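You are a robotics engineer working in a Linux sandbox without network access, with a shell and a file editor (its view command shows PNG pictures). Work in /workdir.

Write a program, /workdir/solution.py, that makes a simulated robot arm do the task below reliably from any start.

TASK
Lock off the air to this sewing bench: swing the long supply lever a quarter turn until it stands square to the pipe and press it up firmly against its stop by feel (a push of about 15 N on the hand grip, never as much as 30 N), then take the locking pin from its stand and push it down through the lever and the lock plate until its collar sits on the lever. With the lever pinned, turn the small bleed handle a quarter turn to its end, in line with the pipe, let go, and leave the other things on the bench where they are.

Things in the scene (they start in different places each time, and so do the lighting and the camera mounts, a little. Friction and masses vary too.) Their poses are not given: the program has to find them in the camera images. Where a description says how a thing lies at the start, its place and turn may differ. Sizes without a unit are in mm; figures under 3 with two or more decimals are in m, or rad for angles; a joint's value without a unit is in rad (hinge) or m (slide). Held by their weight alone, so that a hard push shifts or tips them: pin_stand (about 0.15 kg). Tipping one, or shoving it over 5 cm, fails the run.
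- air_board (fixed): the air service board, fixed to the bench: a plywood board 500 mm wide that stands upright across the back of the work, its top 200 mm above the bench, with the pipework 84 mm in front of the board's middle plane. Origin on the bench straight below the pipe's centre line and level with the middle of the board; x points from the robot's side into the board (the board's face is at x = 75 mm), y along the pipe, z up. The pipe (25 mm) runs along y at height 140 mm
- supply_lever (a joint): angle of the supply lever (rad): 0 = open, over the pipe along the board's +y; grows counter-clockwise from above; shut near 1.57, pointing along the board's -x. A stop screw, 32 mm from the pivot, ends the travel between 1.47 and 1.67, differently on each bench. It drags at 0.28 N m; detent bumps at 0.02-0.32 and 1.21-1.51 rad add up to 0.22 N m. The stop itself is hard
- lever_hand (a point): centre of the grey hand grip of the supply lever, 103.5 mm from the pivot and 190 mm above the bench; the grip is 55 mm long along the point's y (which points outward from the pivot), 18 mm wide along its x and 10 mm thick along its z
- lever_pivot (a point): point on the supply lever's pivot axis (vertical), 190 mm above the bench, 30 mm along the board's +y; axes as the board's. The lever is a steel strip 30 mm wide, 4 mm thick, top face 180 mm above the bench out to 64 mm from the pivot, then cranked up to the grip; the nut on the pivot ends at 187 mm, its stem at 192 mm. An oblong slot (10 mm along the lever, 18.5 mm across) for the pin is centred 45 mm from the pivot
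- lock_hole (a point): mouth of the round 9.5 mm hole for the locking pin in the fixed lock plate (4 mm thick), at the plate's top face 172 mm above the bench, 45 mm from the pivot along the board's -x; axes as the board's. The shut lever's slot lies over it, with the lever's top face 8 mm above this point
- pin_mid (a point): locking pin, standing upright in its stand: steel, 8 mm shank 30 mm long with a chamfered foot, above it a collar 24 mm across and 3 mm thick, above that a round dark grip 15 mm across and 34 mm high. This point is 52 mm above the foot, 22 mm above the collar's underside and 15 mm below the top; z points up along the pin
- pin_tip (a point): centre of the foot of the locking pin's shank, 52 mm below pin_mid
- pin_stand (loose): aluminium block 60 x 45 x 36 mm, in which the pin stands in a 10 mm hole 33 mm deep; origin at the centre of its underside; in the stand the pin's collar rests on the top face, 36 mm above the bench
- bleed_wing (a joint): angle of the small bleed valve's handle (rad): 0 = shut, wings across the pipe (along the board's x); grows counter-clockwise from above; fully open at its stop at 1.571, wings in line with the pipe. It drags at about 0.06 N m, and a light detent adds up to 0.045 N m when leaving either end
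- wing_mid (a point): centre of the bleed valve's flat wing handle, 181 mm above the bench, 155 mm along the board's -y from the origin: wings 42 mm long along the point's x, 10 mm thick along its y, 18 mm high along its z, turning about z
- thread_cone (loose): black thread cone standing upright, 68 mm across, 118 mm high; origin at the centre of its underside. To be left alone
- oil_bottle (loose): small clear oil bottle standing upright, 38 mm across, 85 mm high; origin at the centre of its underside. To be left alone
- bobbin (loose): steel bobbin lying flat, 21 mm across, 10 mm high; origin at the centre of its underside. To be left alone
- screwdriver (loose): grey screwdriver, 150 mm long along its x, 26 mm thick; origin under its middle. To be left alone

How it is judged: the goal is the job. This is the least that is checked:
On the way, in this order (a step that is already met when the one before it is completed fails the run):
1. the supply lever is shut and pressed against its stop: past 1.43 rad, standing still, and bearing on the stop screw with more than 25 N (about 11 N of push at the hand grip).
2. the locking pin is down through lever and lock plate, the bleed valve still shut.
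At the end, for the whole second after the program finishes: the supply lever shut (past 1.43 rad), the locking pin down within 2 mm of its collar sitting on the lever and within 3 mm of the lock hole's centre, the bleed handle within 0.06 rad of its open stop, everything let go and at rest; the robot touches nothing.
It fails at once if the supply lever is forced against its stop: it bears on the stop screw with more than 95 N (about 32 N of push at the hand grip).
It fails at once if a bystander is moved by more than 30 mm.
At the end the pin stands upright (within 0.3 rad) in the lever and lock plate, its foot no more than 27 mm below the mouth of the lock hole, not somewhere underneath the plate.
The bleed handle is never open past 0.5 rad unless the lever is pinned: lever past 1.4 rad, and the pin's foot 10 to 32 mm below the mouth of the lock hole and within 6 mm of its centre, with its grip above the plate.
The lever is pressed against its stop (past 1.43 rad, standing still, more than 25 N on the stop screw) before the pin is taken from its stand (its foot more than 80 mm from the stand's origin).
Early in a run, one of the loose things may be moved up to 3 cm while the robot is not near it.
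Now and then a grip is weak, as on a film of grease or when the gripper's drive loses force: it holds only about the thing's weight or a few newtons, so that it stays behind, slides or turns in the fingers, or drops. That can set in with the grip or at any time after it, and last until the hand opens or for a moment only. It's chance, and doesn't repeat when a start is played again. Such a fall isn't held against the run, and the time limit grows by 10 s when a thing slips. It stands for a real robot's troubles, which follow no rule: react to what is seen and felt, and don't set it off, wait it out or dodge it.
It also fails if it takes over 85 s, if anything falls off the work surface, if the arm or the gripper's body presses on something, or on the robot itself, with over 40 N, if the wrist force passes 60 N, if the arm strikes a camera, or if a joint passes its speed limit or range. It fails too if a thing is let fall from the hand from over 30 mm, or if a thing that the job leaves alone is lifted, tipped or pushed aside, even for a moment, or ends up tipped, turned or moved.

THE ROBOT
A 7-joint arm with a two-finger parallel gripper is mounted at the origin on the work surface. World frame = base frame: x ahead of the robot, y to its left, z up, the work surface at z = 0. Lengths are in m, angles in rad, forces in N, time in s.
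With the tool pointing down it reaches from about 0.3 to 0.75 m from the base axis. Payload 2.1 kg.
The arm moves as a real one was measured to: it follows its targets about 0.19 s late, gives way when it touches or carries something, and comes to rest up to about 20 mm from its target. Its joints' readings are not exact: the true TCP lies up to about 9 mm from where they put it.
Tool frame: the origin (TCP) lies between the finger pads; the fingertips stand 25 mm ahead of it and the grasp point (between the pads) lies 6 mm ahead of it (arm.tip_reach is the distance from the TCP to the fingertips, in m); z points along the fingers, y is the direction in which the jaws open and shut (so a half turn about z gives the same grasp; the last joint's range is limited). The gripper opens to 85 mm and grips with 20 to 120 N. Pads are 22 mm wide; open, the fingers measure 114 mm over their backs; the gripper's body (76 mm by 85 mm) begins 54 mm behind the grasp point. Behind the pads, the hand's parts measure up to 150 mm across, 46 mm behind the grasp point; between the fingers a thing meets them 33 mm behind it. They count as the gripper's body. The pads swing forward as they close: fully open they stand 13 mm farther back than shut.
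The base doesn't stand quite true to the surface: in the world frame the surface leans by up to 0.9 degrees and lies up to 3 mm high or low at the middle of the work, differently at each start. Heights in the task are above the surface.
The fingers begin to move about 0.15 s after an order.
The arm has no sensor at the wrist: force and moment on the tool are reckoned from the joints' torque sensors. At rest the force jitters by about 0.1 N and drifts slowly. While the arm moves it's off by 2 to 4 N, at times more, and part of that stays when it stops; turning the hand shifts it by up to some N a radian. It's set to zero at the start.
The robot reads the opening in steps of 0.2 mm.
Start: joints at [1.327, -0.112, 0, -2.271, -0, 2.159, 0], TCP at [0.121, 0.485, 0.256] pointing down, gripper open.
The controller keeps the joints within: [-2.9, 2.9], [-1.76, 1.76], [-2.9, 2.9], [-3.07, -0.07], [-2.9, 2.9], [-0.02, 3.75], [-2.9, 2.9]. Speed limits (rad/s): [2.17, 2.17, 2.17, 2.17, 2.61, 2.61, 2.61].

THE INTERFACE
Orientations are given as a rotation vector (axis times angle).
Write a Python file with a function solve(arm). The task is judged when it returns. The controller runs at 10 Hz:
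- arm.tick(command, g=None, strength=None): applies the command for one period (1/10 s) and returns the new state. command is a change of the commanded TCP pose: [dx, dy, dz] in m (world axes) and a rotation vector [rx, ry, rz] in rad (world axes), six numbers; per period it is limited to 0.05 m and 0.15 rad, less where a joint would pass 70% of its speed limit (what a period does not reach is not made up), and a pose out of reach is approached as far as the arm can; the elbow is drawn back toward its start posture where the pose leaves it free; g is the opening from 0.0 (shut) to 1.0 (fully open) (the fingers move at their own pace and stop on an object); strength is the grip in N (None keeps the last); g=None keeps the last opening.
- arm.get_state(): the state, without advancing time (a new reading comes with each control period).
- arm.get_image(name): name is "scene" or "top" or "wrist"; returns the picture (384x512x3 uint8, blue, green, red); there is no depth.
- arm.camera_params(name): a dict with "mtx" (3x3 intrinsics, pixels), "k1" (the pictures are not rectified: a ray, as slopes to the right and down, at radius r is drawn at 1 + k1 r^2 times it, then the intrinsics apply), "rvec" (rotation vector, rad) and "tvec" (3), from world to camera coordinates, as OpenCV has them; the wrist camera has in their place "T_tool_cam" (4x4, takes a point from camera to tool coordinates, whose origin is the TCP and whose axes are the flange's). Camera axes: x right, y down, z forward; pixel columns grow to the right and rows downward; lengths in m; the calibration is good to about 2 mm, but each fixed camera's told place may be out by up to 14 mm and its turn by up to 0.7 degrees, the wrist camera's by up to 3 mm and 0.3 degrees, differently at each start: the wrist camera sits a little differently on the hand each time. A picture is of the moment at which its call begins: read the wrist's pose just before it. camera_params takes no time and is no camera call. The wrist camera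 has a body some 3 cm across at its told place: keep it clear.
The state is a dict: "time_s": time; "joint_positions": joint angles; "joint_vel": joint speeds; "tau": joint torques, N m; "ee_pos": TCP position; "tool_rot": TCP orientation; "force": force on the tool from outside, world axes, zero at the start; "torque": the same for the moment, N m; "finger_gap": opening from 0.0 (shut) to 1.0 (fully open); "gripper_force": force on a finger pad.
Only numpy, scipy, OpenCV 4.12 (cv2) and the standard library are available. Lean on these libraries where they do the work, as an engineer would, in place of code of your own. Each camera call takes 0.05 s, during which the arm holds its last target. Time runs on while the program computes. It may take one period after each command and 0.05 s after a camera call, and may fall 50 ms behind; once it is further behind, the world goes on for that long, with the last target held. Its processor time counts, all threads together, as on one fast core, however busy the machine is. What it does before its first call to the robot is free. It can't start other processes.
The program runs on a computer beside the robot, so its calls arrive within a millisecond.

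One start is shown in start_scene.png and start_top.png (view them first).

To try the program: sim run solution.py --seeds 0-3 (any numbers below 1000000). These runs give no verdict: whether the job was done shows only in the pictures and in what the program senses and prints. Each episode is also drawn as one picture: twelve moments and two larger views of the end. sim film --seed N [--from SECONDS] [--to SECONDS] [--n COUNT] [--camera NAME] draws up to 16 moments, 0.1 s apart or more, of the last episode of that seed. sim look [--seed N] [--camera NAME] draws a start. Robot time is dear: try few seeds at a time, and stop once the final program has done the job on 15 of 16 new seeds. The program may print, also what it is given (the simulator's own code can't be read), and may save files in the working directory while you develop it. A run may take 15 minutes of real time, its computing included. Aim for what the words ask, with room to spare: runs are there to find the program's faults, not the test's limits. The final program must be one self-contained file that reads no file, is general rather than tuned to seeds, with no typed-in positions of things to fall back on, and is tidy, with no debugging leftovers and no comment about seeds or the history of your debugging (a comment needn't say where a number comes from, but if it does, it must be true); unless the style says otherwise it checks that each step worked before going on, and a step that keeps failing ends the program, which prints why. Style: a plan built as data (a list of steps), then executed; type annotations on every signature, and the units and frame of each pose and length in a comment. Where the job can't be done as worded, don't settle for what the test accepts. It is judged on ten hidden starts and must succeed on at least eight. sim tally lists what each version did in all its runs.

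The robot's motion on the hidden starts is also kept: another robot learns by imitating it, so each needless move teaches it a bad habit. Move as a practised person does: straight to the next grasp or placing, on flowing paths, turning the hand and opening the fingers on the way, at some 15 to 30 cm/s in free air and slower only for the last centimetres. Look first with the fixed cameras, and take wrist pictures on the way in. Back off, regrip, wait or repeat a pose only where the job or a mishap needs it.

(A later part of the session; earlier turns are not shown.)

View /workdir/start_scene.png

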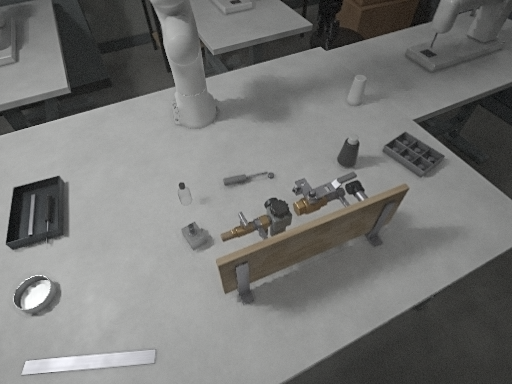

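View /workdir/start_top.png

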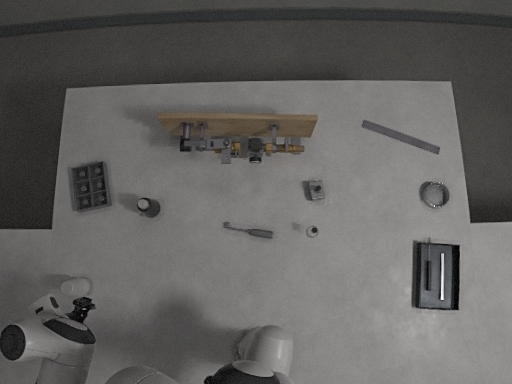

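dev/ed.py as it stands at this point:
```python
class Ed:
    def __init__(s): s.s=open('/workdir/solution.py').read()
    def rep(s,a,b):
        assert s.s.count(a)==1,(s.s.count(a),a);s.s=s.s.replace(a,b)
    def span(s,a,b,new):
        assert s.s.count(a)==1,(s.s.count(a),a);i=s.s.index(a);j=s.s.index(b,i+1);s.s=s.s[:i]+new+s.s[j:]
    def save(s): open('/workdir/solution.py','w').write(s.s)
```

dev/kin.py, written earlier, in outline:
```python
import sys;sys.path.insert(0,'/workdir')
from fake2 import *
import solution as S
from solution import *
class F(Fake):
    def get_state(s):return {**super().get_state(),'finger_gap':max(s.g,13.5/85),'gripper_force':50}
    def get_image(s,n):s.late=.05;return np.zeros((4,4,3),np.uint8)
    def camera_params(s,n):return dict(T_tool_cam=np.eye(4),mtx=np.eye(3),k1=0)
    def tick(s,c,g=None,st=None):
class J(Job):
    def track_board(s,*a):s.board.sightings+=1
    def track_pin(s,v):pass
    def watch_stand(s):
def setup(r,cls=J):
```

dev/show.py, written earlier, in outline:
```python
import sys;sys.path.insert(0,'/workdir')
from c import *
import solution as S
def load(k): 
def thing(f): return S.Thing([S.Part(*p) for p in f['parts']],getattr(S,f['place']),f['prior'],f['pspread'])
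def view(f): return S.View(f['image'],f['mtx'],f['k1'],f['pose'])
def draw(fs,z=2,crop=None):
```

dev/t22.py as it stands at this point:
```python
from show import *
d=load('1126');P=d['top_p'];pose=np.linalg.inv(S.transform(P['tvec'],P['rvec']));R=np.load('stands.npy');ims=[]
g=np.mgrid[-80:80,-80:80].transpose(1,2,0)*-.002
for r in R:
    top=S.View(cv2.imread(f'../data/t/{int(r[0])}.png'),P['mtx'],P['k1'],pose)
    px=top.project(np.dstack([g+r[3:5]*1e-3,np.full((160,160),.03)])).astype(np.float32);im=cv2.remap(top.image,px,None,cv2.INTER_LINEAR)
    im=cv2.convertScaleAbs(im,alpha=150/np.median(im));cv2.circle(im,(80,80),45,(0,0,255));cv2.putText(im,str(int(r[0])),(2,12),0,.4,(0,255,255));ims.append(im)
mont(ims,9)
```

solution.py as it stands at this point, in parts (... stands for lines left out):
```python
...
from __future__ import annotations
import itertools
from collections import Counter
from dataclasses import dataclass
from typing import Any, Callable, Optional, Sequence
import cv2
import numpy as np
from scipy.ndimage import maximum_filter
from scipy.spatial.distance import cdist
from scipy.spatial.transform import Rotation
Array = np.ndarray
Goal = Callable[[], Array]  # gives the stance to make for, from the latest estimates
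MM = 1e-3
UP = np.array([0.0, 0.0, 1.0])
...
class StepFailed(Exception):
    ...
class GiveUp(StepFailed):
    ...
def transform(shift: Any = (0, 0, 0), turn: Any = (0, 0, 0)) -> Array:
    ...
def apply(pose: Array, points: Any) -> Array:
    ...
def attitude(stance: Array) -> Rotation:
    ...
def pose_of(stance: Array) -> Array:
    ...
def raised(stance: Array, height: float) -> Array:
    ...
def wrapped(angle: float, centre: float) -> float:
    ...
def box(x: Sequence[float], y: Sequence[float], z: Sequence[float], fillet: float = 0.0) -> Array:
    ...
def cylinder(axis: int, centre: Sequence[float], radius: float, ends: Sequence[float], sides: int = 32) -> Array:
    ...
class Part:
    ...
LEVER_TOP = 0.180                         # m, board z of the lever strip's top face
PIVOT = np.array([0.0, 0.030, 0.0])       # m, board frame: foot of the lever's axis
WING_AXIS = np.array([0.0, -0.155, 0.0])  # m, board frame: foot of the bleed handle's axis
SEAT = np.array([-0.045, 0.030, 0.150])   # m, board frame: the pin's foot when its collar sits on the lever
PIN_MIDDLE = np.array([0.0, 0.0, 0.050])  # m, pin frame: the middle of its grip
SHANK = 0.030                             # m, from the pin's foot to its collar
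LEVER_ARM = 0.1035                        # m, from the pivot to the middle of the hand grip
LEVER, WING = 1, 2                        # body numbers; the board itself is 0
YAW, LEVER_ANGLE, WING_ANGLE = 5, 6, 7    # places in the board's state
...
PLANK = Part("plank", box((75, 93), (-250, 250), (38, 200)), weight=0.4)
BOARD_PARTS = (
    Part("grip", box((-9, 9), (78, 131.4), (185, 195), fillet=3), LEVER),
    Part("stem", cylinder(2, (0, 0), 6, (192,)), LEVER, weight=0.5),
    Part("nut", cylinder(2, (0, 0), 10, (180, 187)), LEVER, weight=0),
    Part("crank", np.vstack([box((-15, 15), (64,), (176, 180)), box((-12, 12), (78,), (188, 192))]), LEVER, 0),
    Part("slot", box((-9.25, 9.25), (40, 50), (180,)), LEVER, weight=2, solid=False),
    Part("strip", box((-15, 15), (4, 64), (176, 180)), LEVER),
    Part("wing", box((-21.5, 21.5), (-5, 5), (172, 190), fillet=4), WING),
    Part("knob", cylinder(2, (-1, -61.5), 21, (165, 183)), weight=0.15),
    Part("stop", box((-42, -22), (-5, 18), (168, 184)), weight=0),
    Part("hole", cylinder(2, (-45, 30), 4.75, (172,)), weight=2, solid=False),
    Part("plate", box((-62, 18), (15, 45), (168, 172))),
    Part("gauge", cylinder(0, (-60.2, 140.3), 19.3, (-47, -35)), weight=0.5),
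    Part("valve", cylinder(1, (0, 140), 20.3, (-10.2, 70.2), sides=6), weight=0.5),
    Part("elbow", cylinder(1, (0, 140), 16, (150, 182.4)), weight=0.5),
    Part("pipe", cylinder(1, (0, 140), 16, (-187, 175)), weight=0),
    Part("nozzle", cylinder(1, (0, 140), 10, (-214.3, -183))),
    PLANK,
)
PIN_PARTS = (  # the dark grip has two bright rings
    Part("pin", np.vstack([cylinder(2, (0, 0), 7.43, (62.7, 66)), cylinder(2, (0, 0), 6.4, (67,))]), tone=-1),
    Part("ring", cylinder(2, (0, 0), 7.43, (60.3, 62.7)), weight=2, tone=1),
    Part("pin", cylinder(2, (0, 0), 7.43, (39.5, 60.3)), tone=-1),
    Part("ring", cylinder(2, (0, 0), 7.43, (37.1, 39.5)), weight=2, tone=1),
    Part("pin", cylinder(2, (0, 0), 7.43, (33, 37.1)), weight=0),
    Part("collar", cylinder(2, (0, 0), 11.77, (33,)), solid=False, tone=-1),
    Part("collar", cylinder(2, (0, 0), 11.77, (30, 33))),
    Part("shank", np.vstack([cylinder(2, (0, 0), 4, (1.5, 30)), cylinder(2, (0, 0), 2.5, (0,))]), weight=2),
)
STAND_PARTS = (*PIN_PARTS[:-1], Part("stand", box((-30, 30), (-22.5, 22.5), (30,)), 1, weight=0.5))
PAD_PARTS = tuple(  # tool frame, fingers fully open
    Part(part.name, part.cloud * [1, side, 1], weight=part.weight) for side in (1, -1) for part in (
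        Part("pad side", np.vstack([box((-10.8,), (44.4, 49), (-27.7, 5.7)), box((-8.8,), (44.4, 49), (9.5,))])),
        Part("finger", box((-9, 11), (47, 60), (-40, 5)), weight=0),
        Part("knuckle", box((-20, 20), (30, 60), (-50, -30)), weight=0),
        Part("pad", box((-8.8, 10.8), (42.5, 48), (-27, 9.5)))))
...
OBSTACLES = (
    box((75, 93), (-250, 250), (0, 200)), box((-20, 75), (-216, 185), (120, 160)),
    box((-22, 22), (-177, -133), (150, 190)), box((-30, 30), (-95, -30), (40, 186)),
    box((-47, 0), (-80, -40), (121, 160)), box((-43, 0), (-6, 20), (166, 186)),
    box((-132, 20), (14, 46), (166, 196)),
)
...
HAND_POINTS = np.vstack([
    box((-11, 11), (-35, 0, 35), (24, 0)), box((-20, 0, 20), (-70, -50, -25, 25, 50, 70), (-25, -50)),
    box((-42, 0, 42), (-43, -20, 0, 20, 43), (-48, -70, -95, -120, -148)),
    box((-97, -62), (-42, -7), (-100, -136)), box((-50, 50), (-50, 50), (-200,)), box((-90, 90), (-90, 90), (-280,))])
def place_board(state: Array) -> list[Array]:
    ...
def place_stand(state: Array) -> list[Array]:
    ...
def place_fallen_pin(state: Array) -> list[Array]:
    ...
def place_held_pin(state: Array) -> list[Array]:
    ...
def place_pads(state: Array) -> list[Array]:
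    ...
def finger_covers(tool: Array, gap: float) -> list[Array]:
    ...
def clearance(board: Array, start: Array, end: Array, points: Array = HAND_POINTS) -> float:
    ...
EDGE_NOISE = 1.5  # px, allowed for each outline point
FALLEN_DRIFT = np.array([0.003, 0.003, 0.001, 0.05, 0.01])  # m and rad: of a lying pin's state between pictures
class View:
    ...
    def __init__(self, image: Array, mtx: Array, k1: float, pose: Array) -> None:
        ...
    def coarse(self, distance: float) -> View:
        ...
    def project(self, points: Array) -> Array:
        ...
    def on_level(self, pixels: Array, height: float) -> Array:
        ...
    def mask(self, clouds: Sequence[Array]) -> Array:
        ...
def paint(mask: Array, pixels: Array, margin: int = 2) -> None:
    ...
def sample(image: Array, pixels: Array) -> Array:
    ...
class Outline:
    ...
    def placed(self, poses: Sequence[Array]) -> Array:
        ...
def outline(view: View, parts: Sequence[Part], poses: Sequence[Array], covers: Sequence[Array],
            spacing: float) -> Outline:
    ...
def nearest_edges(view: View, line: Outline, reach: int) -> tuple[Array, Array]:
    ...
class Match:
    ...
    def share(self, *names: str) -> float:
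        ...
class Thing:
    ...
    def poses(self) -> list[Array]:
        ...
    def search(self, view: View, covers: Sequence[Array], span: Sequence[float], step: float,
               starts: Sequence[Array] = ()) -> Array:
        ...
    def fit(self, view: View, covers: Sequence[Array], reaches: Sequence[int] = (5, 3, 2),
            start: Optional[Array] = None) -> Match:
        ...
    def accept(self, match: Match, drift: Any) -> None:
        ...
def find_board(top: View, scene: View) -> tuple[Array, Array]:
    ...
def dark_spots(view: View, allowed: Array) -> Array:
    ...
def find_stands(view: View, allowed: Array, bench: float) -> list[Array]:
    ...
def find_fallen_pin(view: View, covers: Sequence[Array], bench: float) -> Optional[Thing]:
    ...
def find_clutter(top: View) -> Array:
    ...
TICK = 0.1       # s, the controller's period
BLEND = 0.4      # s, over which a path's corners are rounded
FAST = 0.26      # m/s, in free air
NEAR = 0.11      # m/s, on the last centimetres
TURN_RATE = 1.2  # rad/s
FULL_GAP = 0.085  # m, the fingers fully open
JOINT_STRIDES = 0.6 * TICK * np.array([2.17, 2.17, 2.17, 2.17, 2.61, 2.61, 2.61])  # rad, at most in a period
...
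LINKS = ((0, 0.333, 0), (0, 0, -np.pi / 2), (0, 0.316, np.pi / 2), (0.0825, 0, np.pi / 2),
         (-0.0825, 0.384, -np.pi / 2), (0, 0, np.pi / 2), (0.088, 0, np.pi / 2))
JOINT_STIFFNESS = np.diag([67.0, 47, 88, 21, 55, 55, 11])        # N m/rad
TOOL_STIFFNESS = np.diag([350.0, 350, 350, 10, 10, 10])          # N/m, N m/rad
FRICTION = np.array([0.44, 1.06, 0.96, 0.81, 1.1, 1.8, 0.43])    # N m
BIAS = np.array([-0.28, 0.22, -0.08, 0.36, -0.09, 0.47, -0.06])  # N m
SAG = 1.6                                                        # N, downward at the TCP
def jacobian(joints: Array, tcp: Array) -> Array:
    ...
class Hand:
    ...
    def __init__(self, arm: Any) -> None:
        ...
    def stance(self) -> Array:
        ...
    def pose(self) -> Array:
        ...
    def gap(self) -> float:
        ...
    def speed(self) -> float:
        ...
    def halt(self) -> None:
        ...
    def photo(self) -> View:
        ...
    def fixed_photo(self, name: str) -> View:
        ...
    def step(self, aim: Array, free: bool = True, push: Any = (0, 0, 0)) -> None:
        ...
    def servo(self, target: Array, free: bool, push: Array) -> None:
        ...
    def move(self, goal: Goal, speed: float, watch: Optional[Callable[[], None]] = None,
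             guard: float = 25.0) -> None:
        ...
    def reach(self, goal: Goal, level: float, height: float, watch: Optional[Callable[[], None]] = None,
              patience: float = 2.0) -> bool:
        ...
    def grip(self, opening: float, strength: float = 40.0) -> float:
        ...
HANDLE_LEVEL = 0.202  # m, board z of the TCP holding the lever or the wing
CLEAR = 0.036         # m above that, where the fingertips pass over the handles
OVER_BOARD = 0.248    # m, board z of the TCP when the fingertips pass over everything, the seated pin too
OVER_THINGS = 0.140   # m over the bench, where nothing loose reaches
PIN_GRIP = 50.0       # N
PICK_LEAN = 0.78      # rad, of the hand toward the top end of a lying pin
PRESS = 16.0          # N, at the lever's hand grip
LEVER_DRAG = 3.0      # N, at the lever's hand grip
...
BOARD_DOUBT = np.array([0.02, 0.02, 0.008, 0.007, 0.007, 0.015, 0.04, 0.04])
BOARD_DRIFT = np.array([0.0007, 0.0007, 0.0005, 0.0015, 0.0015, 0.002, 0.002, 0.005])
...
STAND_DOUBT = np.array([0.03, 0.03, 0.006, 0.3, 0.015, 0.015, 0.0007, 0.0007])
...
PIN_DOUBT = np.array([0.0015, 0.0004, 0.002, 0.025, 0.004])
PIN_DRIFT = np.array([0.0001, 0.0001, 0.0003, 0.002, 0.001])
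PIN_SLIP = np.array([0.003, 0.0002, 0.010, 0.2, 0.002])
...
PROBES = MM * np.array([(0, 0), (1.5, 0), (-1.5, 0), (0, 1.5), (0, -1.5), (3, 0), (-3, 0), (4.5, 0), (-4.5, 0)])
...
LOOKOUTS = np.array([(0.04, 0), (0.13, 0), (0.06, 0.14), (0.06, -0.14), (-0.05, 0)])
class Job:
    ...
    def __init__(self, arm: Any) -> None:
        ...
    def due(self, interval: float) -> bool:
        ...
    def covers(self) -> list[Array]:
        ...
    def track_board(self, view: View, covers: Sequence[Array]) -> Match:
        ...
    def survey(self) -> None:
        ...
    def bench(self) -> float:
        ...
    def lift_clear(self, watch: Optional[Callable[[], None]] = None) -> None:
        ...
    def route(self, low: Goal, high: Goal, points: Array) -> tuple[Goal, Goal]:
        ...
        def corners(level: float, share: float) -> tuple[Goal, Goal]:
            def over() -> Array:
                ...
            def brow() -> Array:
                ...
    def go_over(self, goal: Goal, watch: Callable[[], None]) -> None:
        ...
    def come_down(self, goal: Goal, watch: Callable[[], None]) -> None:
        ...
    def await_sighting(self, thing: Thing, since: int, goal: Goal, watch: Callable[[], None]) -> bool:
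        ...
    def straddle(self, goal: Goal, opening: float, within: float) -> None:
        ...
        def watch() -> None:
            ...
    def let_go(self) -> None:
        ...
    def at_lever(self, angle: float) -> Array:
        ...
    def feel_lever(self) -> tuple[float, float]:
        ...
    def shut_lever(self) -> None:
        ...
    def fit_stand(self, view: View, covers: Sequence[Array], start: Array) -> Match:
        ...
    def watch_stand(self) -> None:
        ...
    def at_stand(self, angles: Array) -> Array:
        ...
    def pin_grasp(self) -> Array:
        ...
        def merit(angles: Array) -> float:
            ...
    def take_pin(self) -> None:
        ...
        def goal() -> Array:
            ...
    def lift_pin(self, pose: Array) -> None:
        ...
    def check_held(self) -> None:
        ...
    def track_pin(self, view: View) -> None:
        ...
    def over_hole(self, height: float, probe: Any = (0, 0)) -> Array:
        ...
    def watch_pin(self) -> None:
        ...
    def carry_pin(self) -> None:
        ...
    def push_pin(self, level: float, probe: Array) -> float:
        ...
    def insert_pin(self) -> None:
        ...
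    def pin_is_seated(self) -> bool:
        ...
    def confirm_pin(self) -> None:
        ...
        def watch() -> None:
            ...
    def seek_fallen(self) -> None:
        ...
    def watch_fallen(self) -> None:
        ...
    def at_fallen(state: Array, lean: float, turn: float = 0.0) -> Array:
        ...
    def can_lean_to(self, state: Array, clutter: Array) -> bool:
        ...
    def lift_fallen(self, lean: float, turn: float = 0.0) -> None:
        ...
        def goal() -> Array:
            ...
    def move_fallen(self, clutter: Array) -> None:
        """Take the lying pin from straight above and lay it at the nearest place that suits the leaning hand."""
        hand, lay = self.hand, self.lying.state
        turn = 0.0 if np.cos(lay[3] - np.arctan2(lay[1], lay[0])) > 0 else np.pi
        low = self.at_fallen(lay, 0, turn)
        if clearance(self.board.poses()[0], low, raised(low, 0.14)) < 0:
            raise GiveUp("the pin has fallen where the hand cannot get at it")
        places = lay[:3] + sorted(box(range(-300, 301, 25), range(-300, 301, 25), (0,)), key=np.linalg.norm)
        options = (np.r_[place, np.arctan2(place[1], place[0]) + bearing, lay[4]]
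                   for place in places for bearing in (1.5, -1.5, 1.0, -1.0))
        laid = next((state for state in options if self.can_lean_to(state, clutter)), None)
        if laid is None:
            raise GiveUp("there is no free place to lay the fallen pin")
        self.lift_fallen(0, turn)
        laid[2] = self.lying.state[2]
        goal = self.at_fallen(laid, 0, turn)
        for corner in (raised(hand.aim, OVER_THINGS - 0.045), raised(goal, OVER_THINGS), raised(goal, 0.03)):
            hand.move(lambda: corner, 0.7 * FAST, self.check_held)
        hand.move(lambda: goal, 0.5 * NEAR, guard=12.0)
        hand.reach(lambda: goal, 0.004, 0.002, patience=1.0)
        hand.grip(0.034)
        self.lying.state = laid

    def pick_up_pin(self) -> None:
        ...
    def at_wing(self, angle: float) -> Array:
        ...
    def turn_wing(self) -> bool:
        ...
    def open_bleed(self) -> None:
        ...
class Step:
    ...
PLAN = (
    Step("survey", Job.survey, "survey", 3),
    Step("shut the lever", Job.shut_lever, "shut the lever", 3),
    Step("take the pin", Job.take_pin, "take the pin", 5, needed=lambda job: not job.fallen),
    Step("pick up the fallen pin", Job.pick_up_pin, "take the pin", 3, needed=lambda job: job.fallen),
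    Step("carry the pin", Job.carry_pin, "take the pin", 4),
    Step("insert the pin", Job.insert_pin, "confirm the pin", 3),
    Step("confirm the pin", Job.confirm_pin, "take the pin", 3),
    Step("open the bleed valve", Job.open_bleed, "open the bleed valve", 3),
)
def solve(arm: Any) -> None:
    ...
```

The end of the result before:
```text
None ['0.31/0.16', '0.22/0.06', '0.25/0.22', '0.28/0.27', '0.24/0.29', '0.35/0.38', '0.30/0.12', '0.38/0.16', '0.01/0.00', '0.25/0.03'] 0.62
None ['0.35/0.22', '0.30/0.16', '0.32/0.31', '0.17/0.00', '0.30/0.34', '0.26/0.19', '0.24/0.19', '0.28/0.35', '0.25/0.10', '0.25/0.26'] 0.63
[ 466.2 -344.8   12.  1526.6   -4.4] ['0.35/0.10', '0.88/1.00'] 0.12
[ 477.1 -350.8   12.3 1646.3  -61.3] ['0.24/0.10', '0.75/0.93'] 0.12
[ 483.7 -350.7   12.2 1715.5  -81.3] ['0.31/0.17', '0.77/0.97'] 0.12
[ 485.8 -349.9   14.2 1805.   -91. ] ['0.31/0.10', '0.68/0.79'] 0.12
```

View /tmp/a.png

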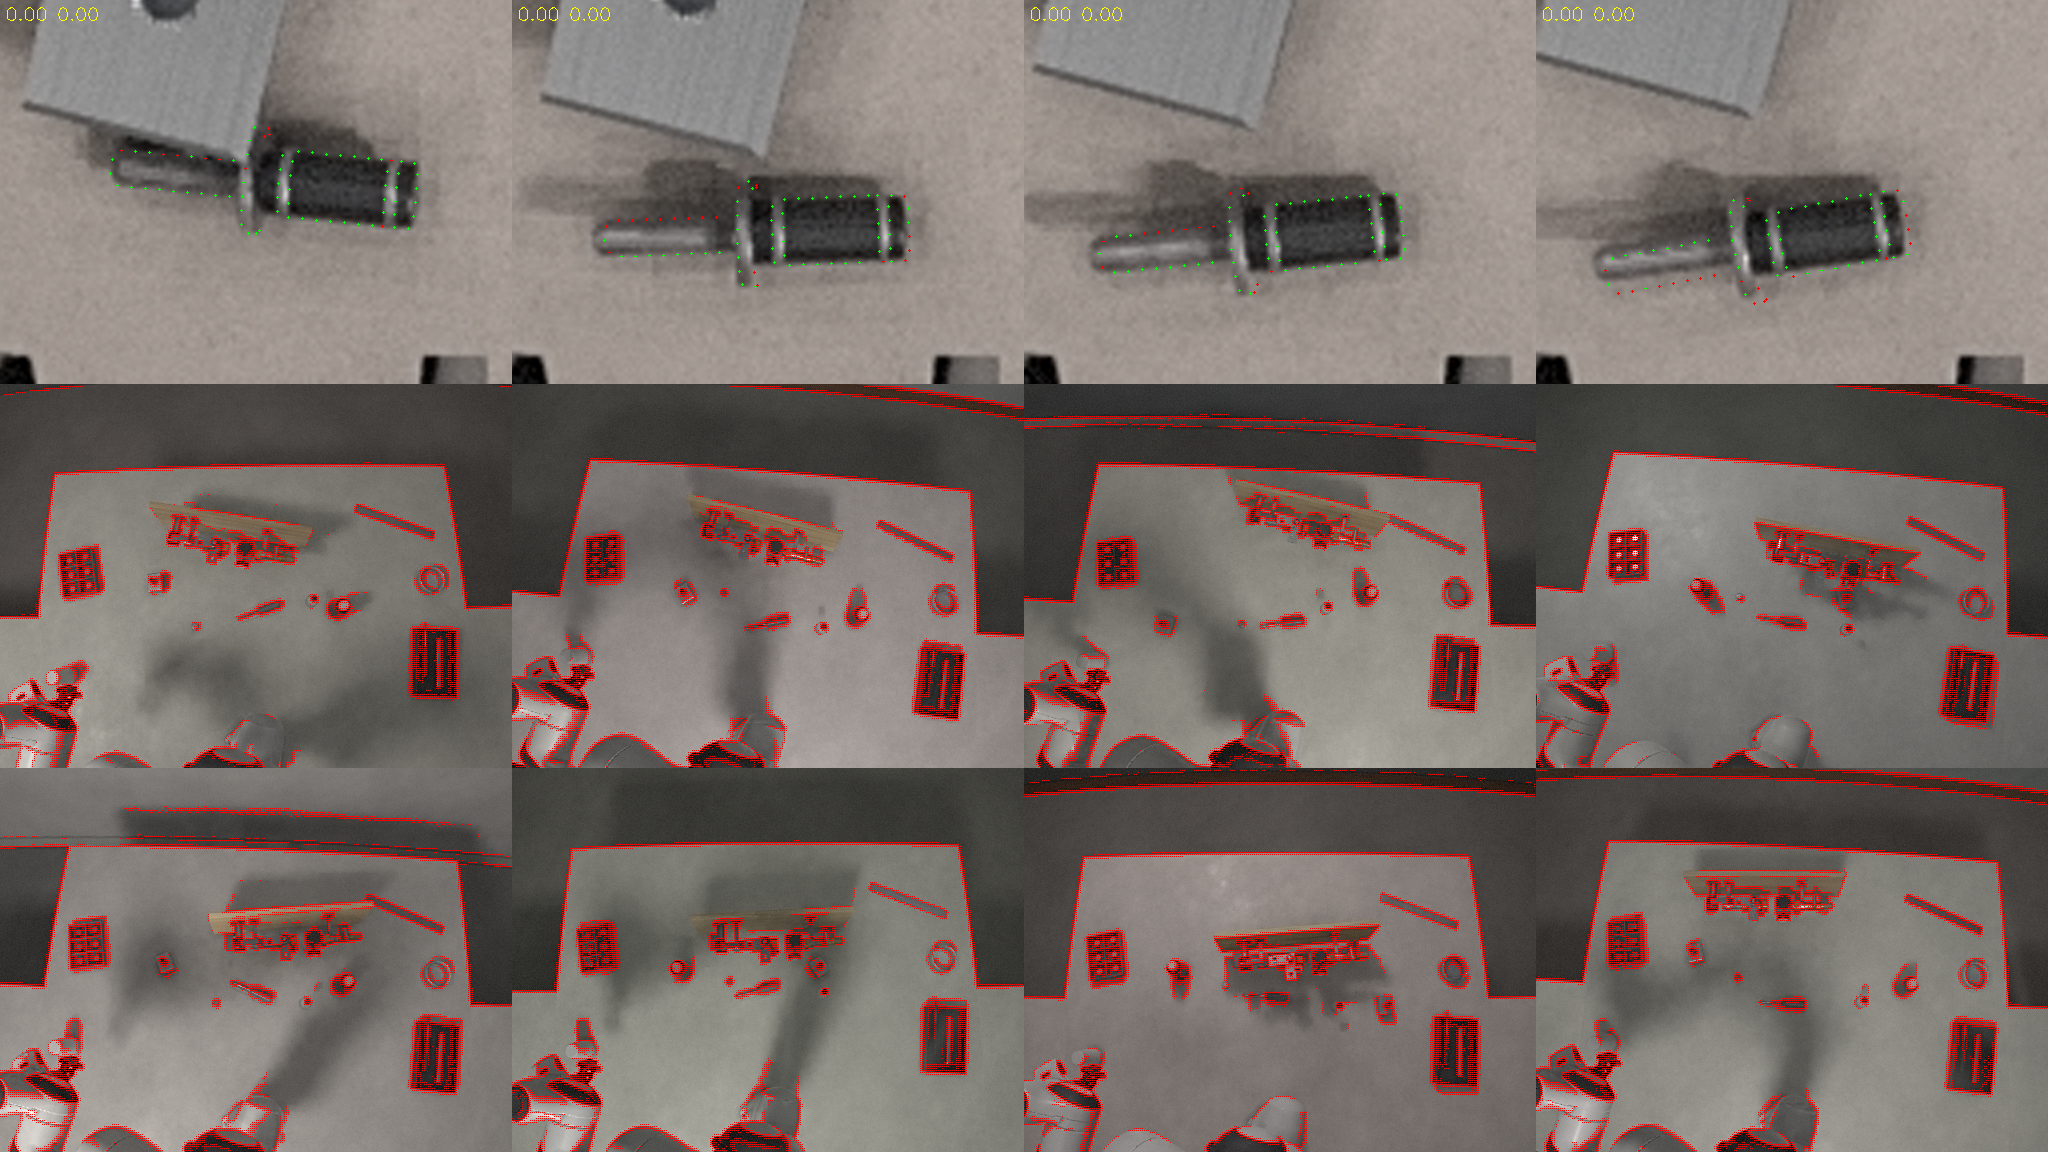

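```bash
cd /workdir/dev; python3 - <<'E'
from ed import Ed
e=Ed()
e.span("        for corner in (raised(hand.aim, OVER_THINGS - 0.045)","        hand.move(lambda: goal, 0.5","""        self.go_over(lambda: goal, self.check_held)
        hand.move(lambda: raised(goal, 0.025), 0.7 * FAST, self.check_held)
""")
e.rep('''        places = lay[:3] + sorted(box(range(-300, 301, 25), range(-300, 301, 25), (0,)), key=np.linalg.norm)
''','''        ahead = apply(self.board.poses()[0], box(range(-400, -30, 25), range(-450, 451, 25), (0,)))
        places = sorted(ahead, key=lambda place: np.linalg.norm(place - lay[:3]))
''')
e.rep("options = (np.r_[place, np.arctan2","options = (np.r_[place[:2], lay[2], np.arctan2")
e.save()
E
cat > kin2.py <<'E'
from kin import *
from show import load
P=load('1126')['top_p'];pose=np.linalg.inv(S.transform(P['tvec'],P['rvec']))
class K(J):
    def watch_fallen(s):
        if s.due(.25):s.hand.photo();s.lying.sightings+=1
    def seek_fallen(s):s.lift_clear()
    def move_fallen(s,c):s.moved=1;Job.move_fallen(s,c)
def one(r):
    f,j=setup(r,K);h=j.hand;g=np.random.default_rng(int(r[0]));j.top=View(cv2.imread(f'../data/t/{int(r[0])}.png'),P['mtx'],P['k1'],pose);j.moved=0
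    j.stand=Thing([],0,np.r_[r[3:5]*1e-3,.06],0);hole=apply(j.board.poses()[0],SEAT)[:2];u=g.uniform(.15,.85);p=r[3:5]*1e-3*(1-u)+hole*u+g.normal(0,.025,2)
    j.lying=Thing([],place_fallen_pin,np.r_[p,.012,g.uniform(-3.14,3.14),-.13],0);goal=np.r_[p,.25,r[5]*1e-3,0,0];h.move(lambda:goal,.26);h.reach(lambda:goal,.005,.005);t=f.t;n=len(f.log)
    try:
        j.pick_up_pin();t1=f.t;j.carry_pin();ok=h.reach(lambda:j.over_hole(.034),.0007,.003,j.watch_pin,2.);t2=f.t;h.move(lambda:j.over_hole(0),.04);h.reach(lambda:j.over_hole(0),.002,.002);j.lift_clear();j.straddle(lambda:j.at_wing(0),.04,.003);res='ok' if ok else 'slow'
    except StepFailed as e:res=str(e);t1=t2=f.t
    l=np.array(f.log[n-1:]);st=lambda o:np.r_[o['ee_pos'],(Rot.from_rotvec(o['tool_rot'])*Rot.from_rotvec([np.pi,0,0])).as_euler('ZYX')]
    c=min([clearance(j.board.poses()[0],st(o),st(o)) for o in f.rec[n:] if o['time_s']<t2-1.2]+[1])
    return '%d mv%d stride %.2f sv %.3f lim %.2f clear %.0f t %.1f %.1f %s'%(r[0],j.moved,l[:,1].max(),l[:,2].min(),l[:,3].min(),c*1e3,t1-t,t2-t1,res)
if __name__=='__main__':
    import multiprocessing as mp
    for o in mp.get_context('fork').Pool(4).map(one,np.load('stands.npy')[:48]):print(o)
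E
OMP_NUM_THREADS=1 python3 kin2.py
```

```text
0 mv1 stride 0.94 sv 0.137 lim 0.57 clear 5 t 13.0 3.6 ok
1 mv1 stride 0.15 sv 0.179 lim 1.09 clear 1000 t 0.1 0.0 the pin has fallen where the hand cannot get at it
2 mv1 stride 0.91 sv 0.152 lim 0.46 clear 31 t 13.5 3.3 ok
3 mv1 stride 0.95 sv 0.098 lim 0.23 clear 55 t 12.5 3.4 ok
4 mv1 stride 0.22 sv 0.183 lim 1.02 clear 1000 t 0.1 0.0 the pin has fallen where the hand cannot get at it
5 mv1 stride 0.18 sv 0.204 lim 0.75 clear 1000 t 0.1 0.0 the pin has fallen where the hand cannot get at it
6 mv1 stride 0.17 sv 0.174 lim 0.92 clear 1000 t 0.1 0.0 the pin has fallen where the hand cannot get at it
7 mv1 stride 0.12 sv 0.188 lim 0.67 clear 1000 t 0.1 0.0 the pin has fallen where the hand cannot get at it
8 mv1 stride 0.94 sv 0.093 lim 0.30 clear 27 t 15.2 5.0 ok
9 mv1 stride 0.11 sv 0.186 lim 0.74 clear 1000 t 0.1 0.0 the pin has fallen where the hand cannot get at it
10 mv1 stride 0.12 sv 0.186 lim 0.78 clear 1000 t 0.1 0.0 the pin has fallen where the hand cannot get at it
11 mv1 stride 0.94 sv 0.140 lim 0.68 clear 37 t 13.7 3.3 ok
12 mv1 stride 0.94 sv 0.082 lim 0.37 clear 15 t 11.3 4.9 ok
13 mv1 stride 0.91 sv 0.128 lim 0.73 clear 25 t 16.3 3.4 ok
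14 mv1 stride 0.11 sv 0.187 lim 0.78 clear 1000 t 0.1 0.0 the pin has fallen where the hand cannot get at it
15 mv1 stride 0.13 sv 0.177 lim 0.87 clear 1000 t 0.1 0.0 the pin has fallen where the hand cannot get at it
16 mv1 stride 0.21 sv 0.172 lim 1.10 clear 1000 t 0.1 0.0 the pin has fallen where the hand cannot get at it
17 mv1 stride 0.15 sv 0.175 lim 0.98 clear 1000 t 0.1 0.0 the pin has fallen where the hand cannot get at it
18 mv1 stride 0.95 sv 0.141 lim 0.53 clear 25 t 13.5 3.5 ok
19 mv1 stride 0.17 sv 0.178 lim 0.98 clear 1000 t 0.1 0.0 the pin has fallen where the hand cannot get at it
20 mv1 stride 0.93 sv 0.125 lim 0.67 clear 29 t 10.8 3.1 ok
21 mv1 stride 0.11 sv 0.183 lim 0.87 clear 1000 t 0.1 0.0 the pin has fallen where the hand cannot get at it
22 mv0 stride 0.92 sv 0.142 lim 0.64 clear 24 t 4.2 4.5 ok
23 mv1 stride 0.12 sv 0.183 lim 0.89 clear 1000 t 0.1 0.0 the pin has fallen where the hand cannot get at it
24 mv1 stride 0.96 sv 0.128 lim 0.68 clear 15 t 11.5 3.2 ok
25 mv1 stride 0.16 sv 0.172 lim 0.92 clear 1000 t 0.1 0.0 the pin has fallen where the hand cannot get at it
26 mv1 stride 0.88 sv 0.142 lim 0.51 clear 26 t 11.0 4.3 ok
27 mv1 stride 0.88 sv 0.103 lim 0.24 clear 4 t 13.1 4.5 ok
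28 mv1 stride 0.17 sv 0.183 lim 0.98 clear 1000 t 0.1 0.0 the pin has fallen where the hand cannot get at it
29 mv1 stride 0.12 sv 0.183 lim 0.54 clear 1000 t 0.1 0.0 the pin has fallen where the hand cannot get at it
30 mv1 stride 0.17 sv 0.154 lim 0.77 clear 1000 t 0.1 0.0 the pin has fallen where the hand cannot get at it
31 mv1 stride 0.23 sv 0.182 lim 0.99 clear 1000 t 0.1 0.0 the pin has fallen where the hand cannot get at it
32 mv1 stride 0.10 sv 0.149 lim 1.39 clear 1000 t 0.1 0.0 the pin has fallen where the hand cannot get at it
33 mv1 stride 0.92 sv 0.097 lim 0.73 clear 25 t 16.2 3.5 ok
34 mv1 stride 0.89 sv 0.155 lim 0.53 clear 39 t 11.7 3.5 ok
35 mv1 stride 0.24 sv 0.166 lim 1.23 clear 1000 t 0.1 0.0 the pin has fallen where the hand cannot get at it
36 mv1 stride 0.93 sv 0.141 lim 0.73 clear 20 t 11.2 3.7 ok
37 mv1 stride 0.07 sv 0.209 lim 0.64 clear 1000 t 0.1 0.0 the pin has fallen where the hand cannot get at it
38 mv1 stride 0.90 sv 0.137 lim 0.67 clear 3 t 13.5 2.8 ok
39 mv1 stride 0.93 sv 0.140 lim 0.57 clear 5 t 11.6 4.7 ok
40 mv1 stride 0.12 sv 0.183 lim 0.62 clear 1000 t 0.1 0.0 the pin has fallen where the hand cannot get at it
41 mv1 stride 0.18 sv 0.172 lim 1.16 clear 1000 t 0.1 0.0 the pin has fallen where the hand cannot get at it
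42 mv1 stride 0.19 sv 0.204 lim 0.65 clear 1000 t 0.1 0.0 the pin has fallen where the hand cannot get at it
43 mv1 stride 0.15 sv 0.171 lim 0.68 clear 1000 t 0.1 0.0 the pin has fallen where the hand cannot get at it
44 mv1 stride 0.90 sv 0.144 lim 0.49 clear 41 t 12.9 4.1 ok
45 mv1 stride 0.09 sv 0.193 lim 0.86 clear 1000 t 0.1 0.0 the pin has fallen where the hand cannot get at it
46 mv1 stride 0.18 sv 0.182 lim 0.94 clear 1000 t 0.1 0.0 the pin has fallen where the hand cannot get at it
47 mv1 stride 0.16 sv 0.164 lim 1.23 clear 1000 t 0.1 0.0 the pin has fallen where the hand cannot get at it
```

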